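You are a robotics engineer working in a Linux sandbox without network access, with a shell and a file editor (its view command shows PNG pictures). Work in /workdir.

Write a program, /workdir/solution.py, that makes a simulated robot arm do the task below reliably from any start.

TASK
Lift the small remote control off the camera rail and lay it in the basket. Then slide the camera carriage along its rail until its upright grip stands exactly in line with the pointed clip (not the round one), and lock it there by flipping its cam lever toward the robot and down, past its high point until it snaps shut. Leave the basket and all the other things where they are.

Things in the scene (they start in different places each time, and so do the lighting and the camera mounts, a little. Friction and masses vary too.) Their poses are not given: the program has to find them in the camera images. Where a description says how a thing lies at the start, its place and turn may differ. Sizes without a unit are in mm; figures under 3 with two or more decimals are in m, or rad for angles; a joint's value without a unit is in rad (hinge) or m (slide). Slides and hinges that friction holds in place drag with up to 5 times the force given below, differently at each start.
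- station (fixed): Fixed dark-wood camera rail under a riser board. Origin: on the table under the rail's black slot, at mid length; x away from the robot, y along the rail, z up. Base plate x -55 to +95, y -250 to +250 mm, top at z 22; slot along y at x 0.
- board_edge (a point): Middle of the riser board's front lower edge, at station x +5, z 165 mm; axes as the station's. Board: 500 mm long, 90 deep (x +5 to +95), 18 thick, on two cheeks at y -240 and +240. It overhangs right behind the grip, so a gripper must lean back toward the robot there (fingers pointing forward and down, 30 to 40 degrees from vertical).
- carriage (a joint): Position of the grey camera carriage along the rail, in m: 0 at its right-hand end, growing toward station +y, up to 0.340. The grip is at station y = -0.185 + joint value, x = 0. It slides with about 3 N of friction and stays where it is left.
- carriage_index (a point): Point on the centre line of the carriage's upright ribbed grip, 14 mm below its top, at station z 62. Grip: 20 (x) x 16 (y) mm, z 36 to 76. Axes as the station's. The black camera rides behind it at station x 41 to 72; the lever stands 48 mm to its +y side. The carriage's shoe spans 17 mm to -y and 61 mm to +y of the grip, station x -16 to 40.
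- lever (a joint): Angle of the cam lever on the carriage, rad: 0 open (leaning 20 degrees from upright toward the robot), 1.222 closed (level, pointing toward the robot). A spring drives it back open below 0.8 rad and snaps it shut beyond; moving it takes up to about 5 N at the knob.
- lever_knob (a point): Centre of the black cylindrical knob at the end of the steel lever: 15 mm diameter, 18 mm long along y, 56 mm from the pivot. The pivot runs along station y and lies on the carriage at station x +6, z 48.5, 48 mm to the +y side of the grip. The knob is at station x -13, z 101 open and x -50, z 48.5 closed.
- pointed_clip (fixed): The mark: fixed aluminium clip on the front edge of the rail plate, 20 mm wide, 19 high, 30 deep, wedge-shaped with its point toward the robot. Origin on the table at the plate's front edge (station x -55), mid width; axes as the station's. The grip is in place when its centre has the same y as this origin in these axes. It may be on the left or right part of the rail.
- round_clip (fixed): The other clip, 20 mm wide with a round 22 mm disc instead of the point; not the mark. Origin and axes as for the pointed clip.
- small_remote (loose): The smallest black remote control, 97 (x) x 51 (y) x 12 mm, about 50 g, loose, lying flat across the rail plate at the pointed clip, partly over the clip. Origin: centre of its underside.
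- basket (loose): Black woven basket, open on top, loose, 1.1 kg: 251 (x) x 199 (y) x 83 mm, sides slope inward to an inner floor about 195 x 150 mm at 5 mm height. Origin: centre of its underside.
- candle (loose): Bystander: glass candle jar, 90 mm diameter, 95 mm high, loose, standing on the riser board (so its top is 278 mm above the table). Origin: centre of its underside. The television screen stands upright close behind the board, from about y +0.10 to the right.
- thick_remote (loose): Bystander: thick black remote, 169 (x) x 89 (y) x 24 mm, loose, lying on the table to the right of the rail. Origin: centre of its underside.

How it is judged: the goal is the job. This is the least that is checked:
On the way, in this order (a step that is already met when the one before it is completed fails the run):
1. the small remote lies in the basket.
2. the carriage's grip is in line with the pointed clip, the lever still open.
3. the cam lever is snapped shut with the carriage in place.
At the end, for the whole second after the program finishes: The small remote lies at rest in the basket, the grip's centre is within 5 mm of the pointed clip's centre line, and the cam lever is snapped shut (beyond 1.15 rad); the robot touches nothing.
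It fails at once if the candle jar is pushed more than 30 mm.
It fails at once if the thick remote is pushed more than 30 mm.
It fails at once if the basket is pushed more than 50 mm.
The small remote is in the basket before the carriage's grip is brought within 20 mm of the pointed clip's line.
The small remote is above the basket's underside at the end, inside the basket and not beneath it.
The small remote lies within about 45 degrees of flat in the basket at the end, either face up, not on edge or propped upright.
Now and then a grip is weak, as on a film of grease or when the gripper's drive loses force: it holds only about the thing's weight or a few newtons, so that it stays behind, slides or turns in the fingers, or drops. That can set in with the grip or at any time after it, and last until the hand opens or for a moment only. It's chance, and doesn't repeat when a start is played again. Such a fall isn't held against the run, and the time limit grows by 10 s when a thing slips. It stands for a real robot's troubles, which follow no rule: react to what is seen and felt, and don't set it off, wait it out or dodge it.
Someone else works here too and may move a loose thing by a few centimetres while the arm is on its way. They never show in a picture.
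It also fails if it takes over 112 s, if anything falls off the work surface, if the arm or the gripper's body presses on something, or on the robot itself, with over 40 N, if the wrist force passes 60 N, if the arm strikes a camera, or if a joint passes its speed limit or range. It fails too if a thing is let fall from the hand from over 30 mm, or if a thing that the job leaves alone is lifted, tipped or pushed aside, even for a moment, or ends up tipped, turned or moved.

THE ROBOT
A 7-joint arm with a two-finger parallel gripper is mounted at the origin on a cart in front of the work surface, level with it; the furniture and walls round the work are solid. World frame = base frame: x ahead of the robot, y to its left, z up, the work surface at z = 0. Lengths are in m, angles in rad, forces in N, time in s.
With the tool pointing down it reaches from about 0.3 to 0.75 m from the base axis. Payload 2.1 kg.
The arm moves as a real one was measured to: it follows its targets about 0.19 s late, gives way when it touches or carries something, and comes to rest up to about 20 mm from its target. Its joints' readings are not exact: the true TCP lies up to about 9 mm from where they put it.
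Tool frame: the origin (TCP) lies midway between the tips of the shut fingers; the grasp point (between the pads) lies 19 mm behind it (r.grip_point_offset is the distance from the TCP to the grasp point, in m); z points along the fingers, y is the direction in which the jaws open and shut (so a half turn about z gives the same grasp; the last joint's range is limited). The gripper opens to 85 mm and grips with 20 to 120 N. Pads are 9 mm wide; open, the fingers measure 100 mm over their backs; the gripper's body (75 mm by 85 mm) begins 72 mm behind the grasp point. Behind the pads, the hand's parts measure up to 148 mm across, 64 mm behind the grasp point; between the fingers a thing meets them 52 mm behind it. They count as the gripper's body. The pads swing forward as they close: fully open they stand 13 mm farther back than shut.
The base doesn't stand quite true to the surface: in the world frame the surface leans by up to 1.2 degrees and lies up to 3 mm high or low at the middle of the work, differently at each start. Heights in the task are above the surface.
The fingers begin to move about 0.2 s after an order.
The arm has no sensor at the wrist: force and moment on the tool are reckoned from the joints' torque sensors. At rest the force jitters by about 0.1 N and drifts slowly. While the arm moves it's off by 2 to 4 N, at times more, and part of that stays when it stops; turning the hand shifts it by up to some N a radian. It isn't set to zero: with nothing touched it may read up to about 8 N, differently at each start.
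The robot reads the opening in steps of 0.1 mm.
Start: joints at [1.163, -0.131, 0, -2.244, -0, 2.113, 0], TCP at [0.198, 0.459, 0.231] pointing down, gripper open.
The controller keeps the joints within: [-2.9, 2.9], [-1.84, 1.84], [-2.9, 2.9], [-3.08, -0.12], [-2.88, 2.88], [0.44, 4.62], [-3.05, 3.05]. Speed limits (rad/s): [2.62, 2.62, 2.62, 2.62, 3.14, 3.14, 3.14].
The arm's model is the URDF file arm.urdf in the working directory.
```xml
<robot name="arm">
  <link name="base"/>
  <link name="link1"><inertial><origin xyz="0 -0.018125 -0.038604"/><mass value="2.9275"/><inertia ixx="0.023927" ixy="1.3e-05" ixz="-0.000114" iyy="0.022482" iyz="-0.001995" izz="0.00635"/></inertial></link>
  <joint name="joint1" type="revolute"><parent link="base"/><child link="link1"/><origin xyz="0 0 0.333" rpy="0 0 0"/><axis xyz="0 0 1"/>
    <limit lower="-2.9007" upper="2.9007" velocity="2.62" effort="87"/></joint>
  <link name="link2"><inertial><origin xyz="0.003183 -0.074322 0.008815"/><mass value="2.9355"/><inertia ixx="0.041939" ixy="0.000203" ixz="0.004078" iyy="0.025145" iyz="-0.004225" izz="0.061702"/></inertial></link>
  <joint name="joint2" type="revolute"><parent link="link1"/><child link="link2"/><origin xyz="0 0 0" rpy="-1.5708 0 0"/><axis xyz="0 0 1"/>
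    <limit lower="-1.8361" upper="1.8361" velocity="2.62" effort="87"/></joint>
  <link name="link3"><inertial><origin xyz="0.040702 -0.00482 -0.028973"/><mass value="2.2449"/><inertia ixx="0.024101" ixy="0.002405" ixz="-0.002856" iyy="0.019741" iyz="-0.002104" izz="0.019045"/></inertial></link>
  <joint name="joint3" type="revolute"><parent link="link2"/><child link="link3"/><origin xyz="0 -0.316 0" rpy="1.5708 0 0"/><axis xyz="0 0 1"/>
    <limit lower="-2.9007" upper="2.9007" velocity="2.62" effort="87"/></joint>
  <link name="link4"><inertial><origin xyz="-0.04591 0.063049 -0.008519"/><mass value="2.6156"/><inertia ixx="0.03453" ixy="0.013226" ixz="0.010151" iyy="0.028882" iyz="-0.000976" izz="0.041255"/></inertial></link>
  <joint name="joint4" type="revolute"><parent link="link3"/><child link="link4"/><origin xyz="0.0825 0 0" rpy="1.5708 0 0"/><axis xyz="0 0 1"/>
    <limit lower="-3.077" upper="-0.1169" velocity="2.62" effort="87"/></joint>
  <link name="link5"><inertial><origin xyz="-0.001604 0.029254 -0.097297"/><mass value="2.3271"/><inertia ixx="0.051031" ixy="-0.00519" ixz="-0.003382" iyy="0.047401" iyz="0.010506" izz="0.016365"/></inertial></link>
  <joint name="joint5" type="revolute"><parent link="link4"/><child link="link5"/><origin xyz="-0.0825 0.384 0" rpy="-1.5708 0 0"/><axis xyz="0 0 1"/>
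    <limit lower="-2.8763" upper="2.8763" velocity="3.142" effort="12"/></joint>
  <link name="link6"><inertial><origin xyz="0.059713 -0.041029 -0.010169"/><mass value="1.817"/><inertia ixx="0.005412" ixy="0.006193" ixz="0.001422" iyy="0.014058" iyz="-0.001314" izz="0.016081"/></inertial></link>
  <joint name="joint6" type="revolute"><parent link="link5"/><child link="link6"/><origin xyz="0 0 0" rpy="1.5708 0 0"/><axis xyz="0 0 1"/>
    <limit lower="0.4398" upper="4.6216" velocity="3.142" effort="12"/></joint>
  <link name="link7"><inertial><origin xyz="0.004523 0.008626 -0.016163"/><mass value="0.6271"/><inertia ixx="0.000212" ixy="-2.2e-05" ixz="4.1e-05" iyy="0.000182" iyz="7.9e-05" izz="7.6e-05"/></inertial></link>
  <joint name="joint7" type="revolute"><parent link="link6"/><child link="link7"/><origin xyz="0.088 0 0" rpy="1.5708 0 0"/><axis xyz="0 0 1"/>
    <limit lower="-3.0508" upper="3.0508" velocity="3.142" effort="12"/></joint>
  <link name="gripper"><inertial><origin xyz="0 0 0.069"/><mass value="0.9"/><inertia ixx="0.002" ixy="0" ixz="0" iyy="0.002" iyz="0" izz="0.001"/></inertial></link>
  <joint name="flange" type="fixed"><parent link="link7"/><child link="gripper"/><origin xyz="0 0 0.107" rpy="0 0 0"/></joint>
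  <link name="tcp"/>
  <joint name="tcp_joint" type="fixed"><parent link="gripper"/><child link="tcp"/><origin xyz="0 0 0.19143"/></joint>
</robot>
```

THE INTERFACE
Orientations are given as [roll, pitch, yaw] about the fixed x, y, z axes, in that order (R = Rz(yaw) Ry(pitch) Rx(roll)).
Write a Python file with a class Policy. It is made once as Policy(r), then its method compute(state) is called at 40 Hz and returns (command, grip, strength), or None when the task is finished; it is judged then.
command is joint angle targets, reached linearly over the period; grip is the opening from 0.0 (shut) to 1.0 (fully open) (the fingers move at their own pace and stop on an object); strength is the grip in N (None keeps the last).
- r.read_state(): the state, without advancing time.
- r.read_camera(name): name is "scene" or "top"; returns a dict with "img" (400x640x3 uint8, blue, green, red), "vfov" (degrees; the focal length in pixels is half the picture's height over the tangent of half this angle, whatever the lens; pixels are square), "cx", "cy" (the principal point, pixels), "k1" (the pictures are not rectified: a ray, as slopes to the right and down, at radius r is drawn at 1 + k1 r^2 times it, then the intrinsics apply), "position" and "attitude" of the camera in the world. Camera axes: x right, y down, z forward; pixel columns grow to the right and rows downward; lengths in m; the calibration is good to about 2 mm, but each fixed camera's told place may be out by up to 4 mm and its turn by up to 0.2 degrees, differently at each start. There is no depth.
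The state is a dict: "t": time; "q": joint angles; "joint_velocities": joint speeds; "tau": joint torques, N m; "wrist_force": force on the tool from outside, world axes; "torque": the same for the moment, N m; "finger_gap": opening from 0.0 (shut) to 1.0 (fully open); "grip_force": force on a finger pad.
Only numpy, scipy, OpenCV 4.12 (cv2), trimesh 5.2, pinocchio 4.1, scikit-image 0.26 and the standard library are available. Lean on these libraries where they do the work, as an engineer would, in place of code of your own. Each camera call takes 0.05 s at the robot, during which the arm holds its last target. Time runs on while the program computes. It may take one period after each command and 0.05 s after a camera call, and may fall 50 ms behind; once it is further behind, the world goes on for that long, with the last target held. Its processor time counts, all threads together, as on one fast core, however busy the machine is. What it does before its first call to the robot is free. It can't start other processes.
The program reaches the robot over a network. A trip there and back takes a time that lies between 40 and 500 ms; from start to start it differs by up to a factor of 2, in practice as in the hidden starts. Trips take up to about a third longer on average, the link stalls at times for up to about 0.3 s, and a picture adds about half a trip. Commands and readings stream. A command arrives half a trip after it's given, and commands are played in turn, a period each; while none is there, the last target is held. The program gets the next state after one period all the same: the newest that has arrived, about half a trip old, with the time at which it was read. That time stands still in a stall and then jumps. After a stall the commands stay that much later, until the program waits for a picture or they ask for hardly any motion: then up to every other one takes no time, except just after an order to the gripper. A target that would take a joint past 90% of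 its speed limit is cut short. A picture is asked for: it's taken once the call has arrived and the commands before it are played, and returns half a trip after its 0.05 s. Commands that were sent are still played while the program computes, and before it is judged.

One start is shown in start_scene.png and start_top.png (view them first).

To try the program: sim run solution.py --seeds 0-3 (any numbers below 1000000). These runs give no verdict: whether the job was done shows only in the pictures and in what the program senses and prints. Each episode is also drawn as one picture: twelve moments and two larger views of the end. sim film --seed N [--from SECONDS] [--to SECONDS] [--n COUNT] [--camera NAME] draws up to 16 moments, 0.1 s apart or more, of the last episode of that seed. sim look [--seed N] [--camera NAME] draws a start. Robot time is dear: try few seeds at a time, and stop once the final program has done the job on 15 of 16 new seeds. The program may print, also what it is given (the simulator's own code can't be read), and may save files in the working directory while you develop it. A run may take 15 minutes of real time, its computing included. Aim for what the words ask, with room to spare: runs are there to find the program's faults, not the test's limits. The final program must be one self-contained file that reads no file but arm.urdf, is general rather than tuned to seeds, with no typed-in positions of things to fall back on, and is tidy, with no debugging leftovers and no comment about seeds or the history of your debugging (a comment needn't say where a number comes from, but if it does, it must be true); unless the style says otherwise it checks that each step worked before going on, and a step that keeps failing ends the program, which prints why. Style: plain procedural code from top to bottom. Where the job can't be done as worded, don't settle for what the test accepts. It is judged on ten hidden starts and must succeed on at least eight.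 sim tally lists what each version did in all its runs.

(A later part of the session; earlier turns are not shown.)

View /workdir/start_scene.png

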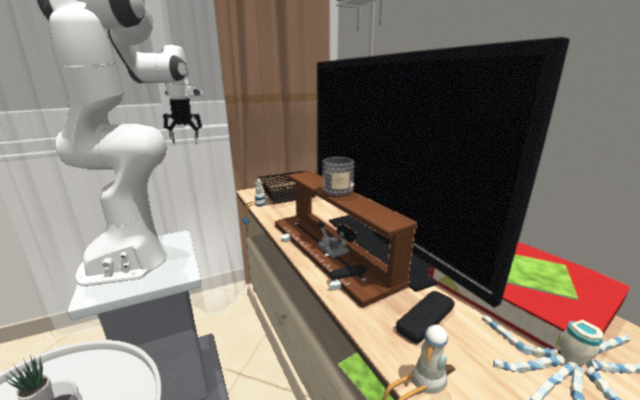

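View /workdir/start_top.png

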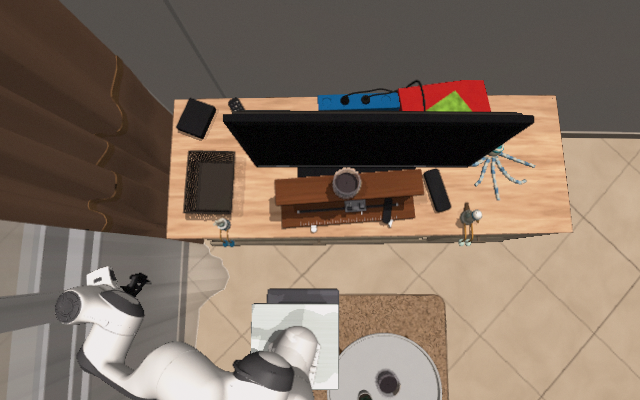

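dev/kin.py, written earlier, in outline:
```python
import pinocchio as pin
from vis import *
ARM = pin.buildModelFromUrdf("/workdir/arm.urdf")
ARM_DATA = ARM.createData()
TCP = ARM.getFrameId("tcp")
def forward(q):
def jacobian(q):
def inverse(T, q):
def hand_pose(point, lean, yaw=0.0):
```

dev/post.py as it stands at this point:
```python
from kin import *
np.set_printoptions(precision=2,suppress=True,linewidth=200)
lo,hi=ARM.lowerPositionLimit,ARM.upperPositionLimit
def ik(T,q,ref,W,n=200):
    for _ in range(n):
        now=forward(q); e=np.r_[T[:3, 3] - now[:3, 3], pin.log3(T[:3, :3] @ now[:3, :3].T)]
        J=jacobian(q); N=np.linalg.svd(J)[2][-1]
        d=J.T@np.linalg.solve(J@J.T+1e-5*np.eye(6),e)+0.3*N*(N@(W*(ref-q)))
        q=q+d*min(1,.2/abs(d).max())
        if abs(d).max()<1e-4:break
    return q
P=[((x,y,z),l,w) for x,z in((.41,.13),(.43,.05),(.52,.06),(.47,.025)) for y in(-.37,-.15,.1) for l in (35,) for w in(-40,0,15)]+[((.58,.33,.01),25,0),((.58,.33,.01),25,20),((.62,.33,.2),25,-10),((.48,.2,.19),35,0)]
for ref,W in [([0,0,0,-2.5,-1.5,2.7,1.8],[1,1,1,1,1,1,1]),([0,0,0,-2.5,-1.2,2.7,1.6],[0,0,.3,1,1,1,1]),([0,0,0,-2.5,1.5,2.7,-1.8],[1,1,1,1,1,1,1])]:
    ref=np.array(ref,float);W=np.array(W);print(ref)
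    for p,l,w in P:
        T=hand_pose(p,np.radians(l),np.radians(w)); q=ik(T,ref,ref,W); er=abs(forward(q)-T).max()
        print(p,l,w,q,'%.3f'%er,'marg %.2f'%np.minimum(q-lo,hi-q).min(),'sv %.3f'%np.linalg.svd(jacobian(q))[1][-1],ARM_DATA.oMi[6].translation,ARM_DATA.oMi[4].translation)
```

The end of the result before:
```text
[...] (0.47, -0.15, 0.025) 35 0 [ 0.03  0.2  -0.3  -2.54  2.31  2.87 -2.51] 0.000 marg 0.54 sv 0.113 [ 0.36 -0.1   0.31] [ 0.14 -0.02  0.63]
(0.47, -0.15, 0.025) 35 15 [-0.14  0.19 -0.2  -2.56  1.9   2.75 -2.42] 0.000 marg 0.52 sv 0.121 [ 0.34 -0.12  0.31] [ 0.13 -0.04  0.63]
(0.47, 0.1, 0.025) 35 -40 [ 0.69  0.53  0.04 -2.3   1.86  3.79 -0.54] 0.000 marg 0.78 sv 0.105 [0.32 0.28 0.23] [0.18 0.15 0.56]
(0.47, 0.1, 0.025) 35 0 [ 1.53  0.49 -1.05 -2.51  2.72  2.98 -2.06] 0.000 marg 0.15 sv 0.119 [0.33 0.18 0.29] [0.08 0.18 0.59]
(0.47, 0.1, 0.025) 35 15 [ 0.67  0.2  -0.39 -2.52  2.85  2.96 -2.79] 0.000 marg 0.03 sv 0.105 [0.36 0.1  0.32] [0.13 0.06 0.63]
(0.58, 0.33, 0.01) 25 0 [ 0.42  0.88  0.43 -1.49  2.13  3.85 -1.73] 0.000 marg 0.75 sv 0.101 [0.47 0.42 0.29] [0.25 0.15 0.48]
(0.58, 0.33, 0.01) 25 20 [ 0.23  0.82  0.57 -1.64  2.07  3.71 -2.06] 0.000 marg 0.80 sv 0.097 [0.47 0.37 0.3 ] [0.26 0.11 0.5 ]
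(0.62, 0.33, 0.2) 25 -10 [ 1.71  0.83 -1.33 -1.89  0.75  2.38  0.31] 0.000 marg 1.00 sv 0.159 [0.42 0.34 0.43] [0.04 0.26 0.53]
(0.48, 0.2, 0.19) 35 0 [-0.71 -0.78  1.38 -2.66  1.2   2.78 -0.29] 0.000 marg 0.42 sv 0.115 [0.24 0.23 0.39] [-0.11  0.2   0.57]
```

```bash
cd /workdir/dev; cat > post.py <<'E'
from kin import *
np.set_printoptions(precision=2,suppress=True,linewidth=200)
lo,hi=ARM.lowerPositionLimit,ARM.upperPositionLimit
def ik(T,q,ref,W,n=100):
    for _ in range(n):
        now=forward(q); e=np.r_[T[:3, 3] - now[:3, 3], pin.log3(T[:3, :3] @ now[:3, :3].T)]
        J=jacobian(q); N=np.linalg.svd(J)[2][-1]
        d=J.T@np.linalg.solve(J@J.T+1e-5*np.eye(6),e)+0.3*N*(N@(W*(ref-q)))
        q=q+d*min(1,.2/abs(d).max())
        if abs(d).max()<1e-4:break
    return q
P=[((x,y,z),l,w) for x,z,l in((.43,.13,25),(.435,.06,30),(.49,.095,35),(.45,.025,32)) for y in(-.37,-.15,.05) for w in(-40,0,15)]+[((.58,.33,.01),25,0),((.58,.33,.01),25,20),((.62,.33,.2),25,-10),((.48,.2,.19),25,0)]
for ref,W in [([0,0,0,-2.5,0,2.7,0],[0,0,1,0,1,0,.3])]:
    ref=np.array(ref,float);W=np.array(W);print(ref)
    for p,l,w in P:
        a=np.arctan2(p[1],p[0]); q=np.array([a,.3,0,-2.7,0,3.7,0])
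        for s in np.linspace(0,1,15):
            T=hand_pose(p,np.radians(l),a+s*(np.radians(w)-a)); q=ik(T,q,ref,W)
        er=abs(forward(q)-T).max()
        print(p,l,w,q,'%.3f'%er,'marg %.2f'%np.minimum(q-lo,hi-q).min(),'sv %.3f'%np.linalg.svd(jacobian(q))[1][-1],ARM_DATA.oMi[6].translation,ARM_DATA.oMi[4].translation)
E
python3 post.py
```

```text
[ 0.   0.   0.  -2.5  0.   2.7  0. ]
(0.43, -0.37, 0.13) 25 -40 [-0.71  0.02  0.   -2.57  0.03  3.03 -0.04] 0.000 marg 0.51 sv 0.086 [ 0.27 -0.23  0.36] [ 0.07 -0.06  0.65]
(0.43, -0.37, 0.13) 25 0 [-0.87  0.06  0.1  -2.41  0.72  2.69 -1.4 ] 0.000 marg 0.67 sv 0.168 [ 0.29 -0.28  0.39] [ 0.07 -0.07  0.64]
(0.43, -0.37, 0.13) 25 15 [-0.97  0.11  0.15 -2.32  0.68  2.53 -1.63] 0.000 marg 0.76 sv 0.198 [ 0.29 -0.32  0.4 ] [ 0.07 -0.09  0.64]
(0.43, -0.15, 0.13) 25 -40 [-0.77 -0.31  0.5  -2.88 -0.22  3.    0.65] 0.000 marg 0.19 sv 0.077 [ 0.25 -0.07  0.37] [0.01 0.05 0.66]
(0.43, -0.15, 0.13) 25 0 [ 0.08 -0.31 -0.48 -2.89  0.21  3.01 -0.61] 0.000 marg 0.19 sv 0.078 [ 0.24 -0.1   0.37] [-0.02 -0.04  0.66]
(0.43, -0.15, 0.13) 25 15 [ 0.2  -0.32 -0.64 -2.83  0.36  2.89 -1.04] 0.000 marg 0.25 sv 0.078 [ 0.25 -0.12  0.38] [-0.03 -0.06  0.65]
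(0.43, 0.05, 0.13) 25 -40 [-0.36 -0.36  0.64 -2.83 -0.39  2.76  1.31] 0.000 marg 0.25 sv 0.092 [0.26 0.08 0.39] [-0.03  0.06  0.65]
(0.43, 0.05, 0.13) 25 0 [-0.02 -0.36  0.17 -2.98 -0.05  3.06  0.2 ] 0.000 marg 0.09 sv 0.117 [0.23 0.03 0.36] [-0.03  0.01  0.66]
(0.43, 0.05, 0.13) 25 15 [ 0.28 -0.36 -0.21 -2.98  0.07  3.06 -0.25] 0.000 marg 0.10 sv 0.111 [0.23 0.02 0.36] [-0.03 -0.03  0.66]
(0.435, -0.37, 0.06) 30 -40 [-0.72  0.25  0.02 -2.61 -0.01  3.38 -0.  ] 0.000 marg 0.47 sv 0.088 [ 0.26 -0.23  0.27] [ 0.12 -0.1   0.62]
(0.435, -0.37, 0.06) 30 0 [-1.95  0.54  1.05 -2.49 -0.19  3.06 -0.85] 0.000 marg 0.59 sv 0.117 [ 0.24 -0.3   0.29] [-0.01 -0.21  0.58]
(0.435, -0.37, 0.06) 30 15 [-1.99  0.6   1.09 -2.39 -0.09  2.85 -1.21] 0.000 marg 0.69 sv 0.138 [ 0.24 -0.34  0.3 ] [-0.02 -0.22  0.57]
(0.435, -0.15, 0.06) 30 -40 [ 0.39  0.14 -0.34 -2.8   1.04  3.5  -0.31] 0.000 marg 0.27 sv 0.037 [0.28 0.01 0.28] [0.12 0.02 0.64]
(0.435, -0.15, 0.06) 30 0 [-0.99  0.12  0.3  -2.83 -0.94  3.5   0.27] 0.000 marg 0.25 sv 0.039 [ 0.21 -0.17  0.28] [ 0.08 -0.08  0.64]
(0.435, -0.15, 0.06) 30 15 [-0.51  0.25 -0.29 -2.57 -1.65  3.66  0.69] 0.000 marg 0.51 sv 0.066 [ 0.25 -0.26  0.28] [ 0.12 -0.1   0.62]
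(0.435, 0.05, 0.06) 30 -40 [ 0.05  0.34  0.58 -2.5   1.8   3.85 -0.63] 0.000 marg 0.58 sv 0.106 [0.31 0.23 0.28] [0.17 0.05 0.61]
(0.435, 0.05, 0.06) 30 0 [ 0.29  0.03 -0.03 -3.    0.33  3.56 -0.07] 0.000 marg 0.08 sv 0.075 [0.21 0.06 0.27] [0.09 0.02 0.65]
(0.435, 0.05, 0.06) 30 15 [-0.12  0.03  0.04 -2.99 -0.42  3.55  0.09] 0.000 marg 0.09 sv 0.068 [ 0.22 -0.02  0.27] [ 0.09 -0.01  0.65]
(0.49, -0.37, 0.095) 35 -40 [-0.48  0.25 -0.14 -2.53  0.09  3.39  0.  ] 0.000 marg 0.55 sv 0.082 [ 0.3  -0.21  0.29] [ 0.14 -0.08  0.62]
(0.49, -0.37, 0.095) 35 0 [-1.92  0.58  1.1  -2.41 -0.19  3.07 -0.8 ] 0.000 marg 0.66 sv 0.128 [ 0.27 -0.31  0.3 ] [-0.   -0.22  0.58]
(0.49, -0.37, 0.095) 35 15 [-1.96  0.67  1.14 -2.3  -0.08  2.84 -1.17] 0.000 marg 0.78 sv 0.150 [ 0.28 -0.34  0.32] [-0.01 -0.23  0.56]
(0.49, -0.15, 0.095) 35 -40 [ 0.22  0.18 -0.11 -2.6   1.37  3.56 -0.64] 0.000 marg 0.48 sv 0.045 [0.35 0.04 0.3 ] [0.14 0.02 0.63]
(0.49, -0.15, 0.095) 35 0 [-0.95  0.13  0.31 -2.72 -1.    3.52  0.4 ] 0.000 marg 0.36 sv 0.042 [ 0.25 -0.18  0.29] [ 0.09 -0.08  0.64]
(0.49, -0.15, 0.095) 35 15 [-0.43  0.27 -0.32 -2.45 -1.65  3.72  0.8 ] 0.000 marg 0.63 sv 0.080 [ 0.29 -0.27  0.3 ] [ 0.13 -0.09  0.62]
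(0.49, 0.05, 0.095) 35 -40 [-0.04  0.41  0.65 -2.34  1.78  3.98 -0.73] 0.000 marg 0.64 sv 0.134 [0.36 0.24 0.3 ] [0.19 0.04 0.6 ]
(0.49, 0.05, 0.095) 35 0 [ 0.28  0.03 -0.03 -2.9   0.36  3.54 -0.13] 0.000 marg 0.18 sv 0.071 [0.25 0.06 0.29] [0.09 0.02 0.65]
(0.49, 0.05, 0.095) 35 15 [-0.19  0.04  0.07 -2.87 -0.56  3.55  0.21] 0.000 marg 0.21 sv 0.060 [ 0.26 -0.03  0.29] [ 0.09 -0.01  0.65]
(0.45, -0.37, 0.025) 32 -40 [-0.67  0.39 -0.01 -2.56  0.01  3.51  0.  ] 0.000 marg 0.52 sv 0.135 [ 0.27 -0.22  0.23] [ 0.15 -0.12  0.59]
(0.45, -0.37, 0.025) 32 0 [-1.81  0.64  0.9  -2.45 -0.26  3.16 -0.83] 0.000 marg 0.63 sv 0.140 [ 0.24 -0.31  0.25] [ 0.01 -0.24  0.56]
(0.45, -0.37, 0.025) 32 15 [-1.89  0.72  0.98 -2.35 -0.16  2.94 -1.2 ] 0.000 marg 0.73 sv 0.163 [ 0.25 -0.34  0.26] [-0.01 -0.25  0.54]
(0.45, -0.15, 0.025) 32 -40 [ 0.34  0.31 -0.35 -2.82  0.6   3.61  0.12] 0.000 marg 0.26 sv 0.079 [ 0.27 -0.01  0.23] [0.17 0.03 0.61]
(0.45, -0.15, 0.025) 32 0 [-0.87  0.29  0.27 -2.83 -0.51  3.64 -0.11] 0.000 marg 0.24 sv 0.088 [ 0.22 -0.14  0.23] [ 0.13 -0.11  0.61]
(0.45, -0.15, 0.025) 32 15 [-1.59  0.45  0.88 -2.79 -0.56  3.41 -0.52] 0.000 marg 0.29 sv 0.073 [ 0.22 -0.17  0.24] [ 0.06 -0.19  0.59]
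(0.45, 0.05, 0.025) 32 -40 [ 1.69  0.59 -1.13 -2.79  0.45  3.2   0.92] 0.000 marg 0.28 sv 0.091 [0.25 0.13 0.25] [0.05 0.21 0.58]
(0.45, 0.05, 0.025) 32 0 [ 0.28  0.25 -0.07 -2.94  0.18  3.74  0.05] 0.000 marg 0.14 sv 0.126 [0.22 0.05 0.23] [0.15 0.04 0.62]
(0.45, 0.05, 0.025) 32 15 [-0.12  0.25  0.09 -2.93 -0.24  3.74 -0.06] 0.000 marg 0.14 sv 0.118 [ 0.22 -0.    0.23] [ 0.16 -0.01  0.62]
(0.58, 0.33, 0.01) 25 0 [ 1.08  0.62 -0.5  -2.14  0.03  3.03  0.68] 0.000 marg 0.94 sv 0.172 [0.39 0.27 0.25] [0.15 0.19 0.55]
(0.58, 0.33, 0.01) 25 20 [ 0.74  0.55 -0.2  -2.19  0.03  3.15  0.21] 0.000 marg 0.89 sv 0.165 [0.39 0.24 0.24] [0.18 0.15 0.56]
(0.62, 0.33, 0.2) 25 -10 [ 0.8   0.29 -0.26 -1.92 -0.37  2.5   1.01] 0.000 marg 1.15 sv 0.171 [0.44 0.29 0.45] [0.13 0.11 0.61]
(0.48, 0.2, 0.19) 25 0 [ 0.15 -0.25  0.28 -2.64 -0.32  2.78  0.72] 0.000 marg 0.44 sv 0.135 [0.29 0.14 0.43] [-0.    0.02  0.66]
```

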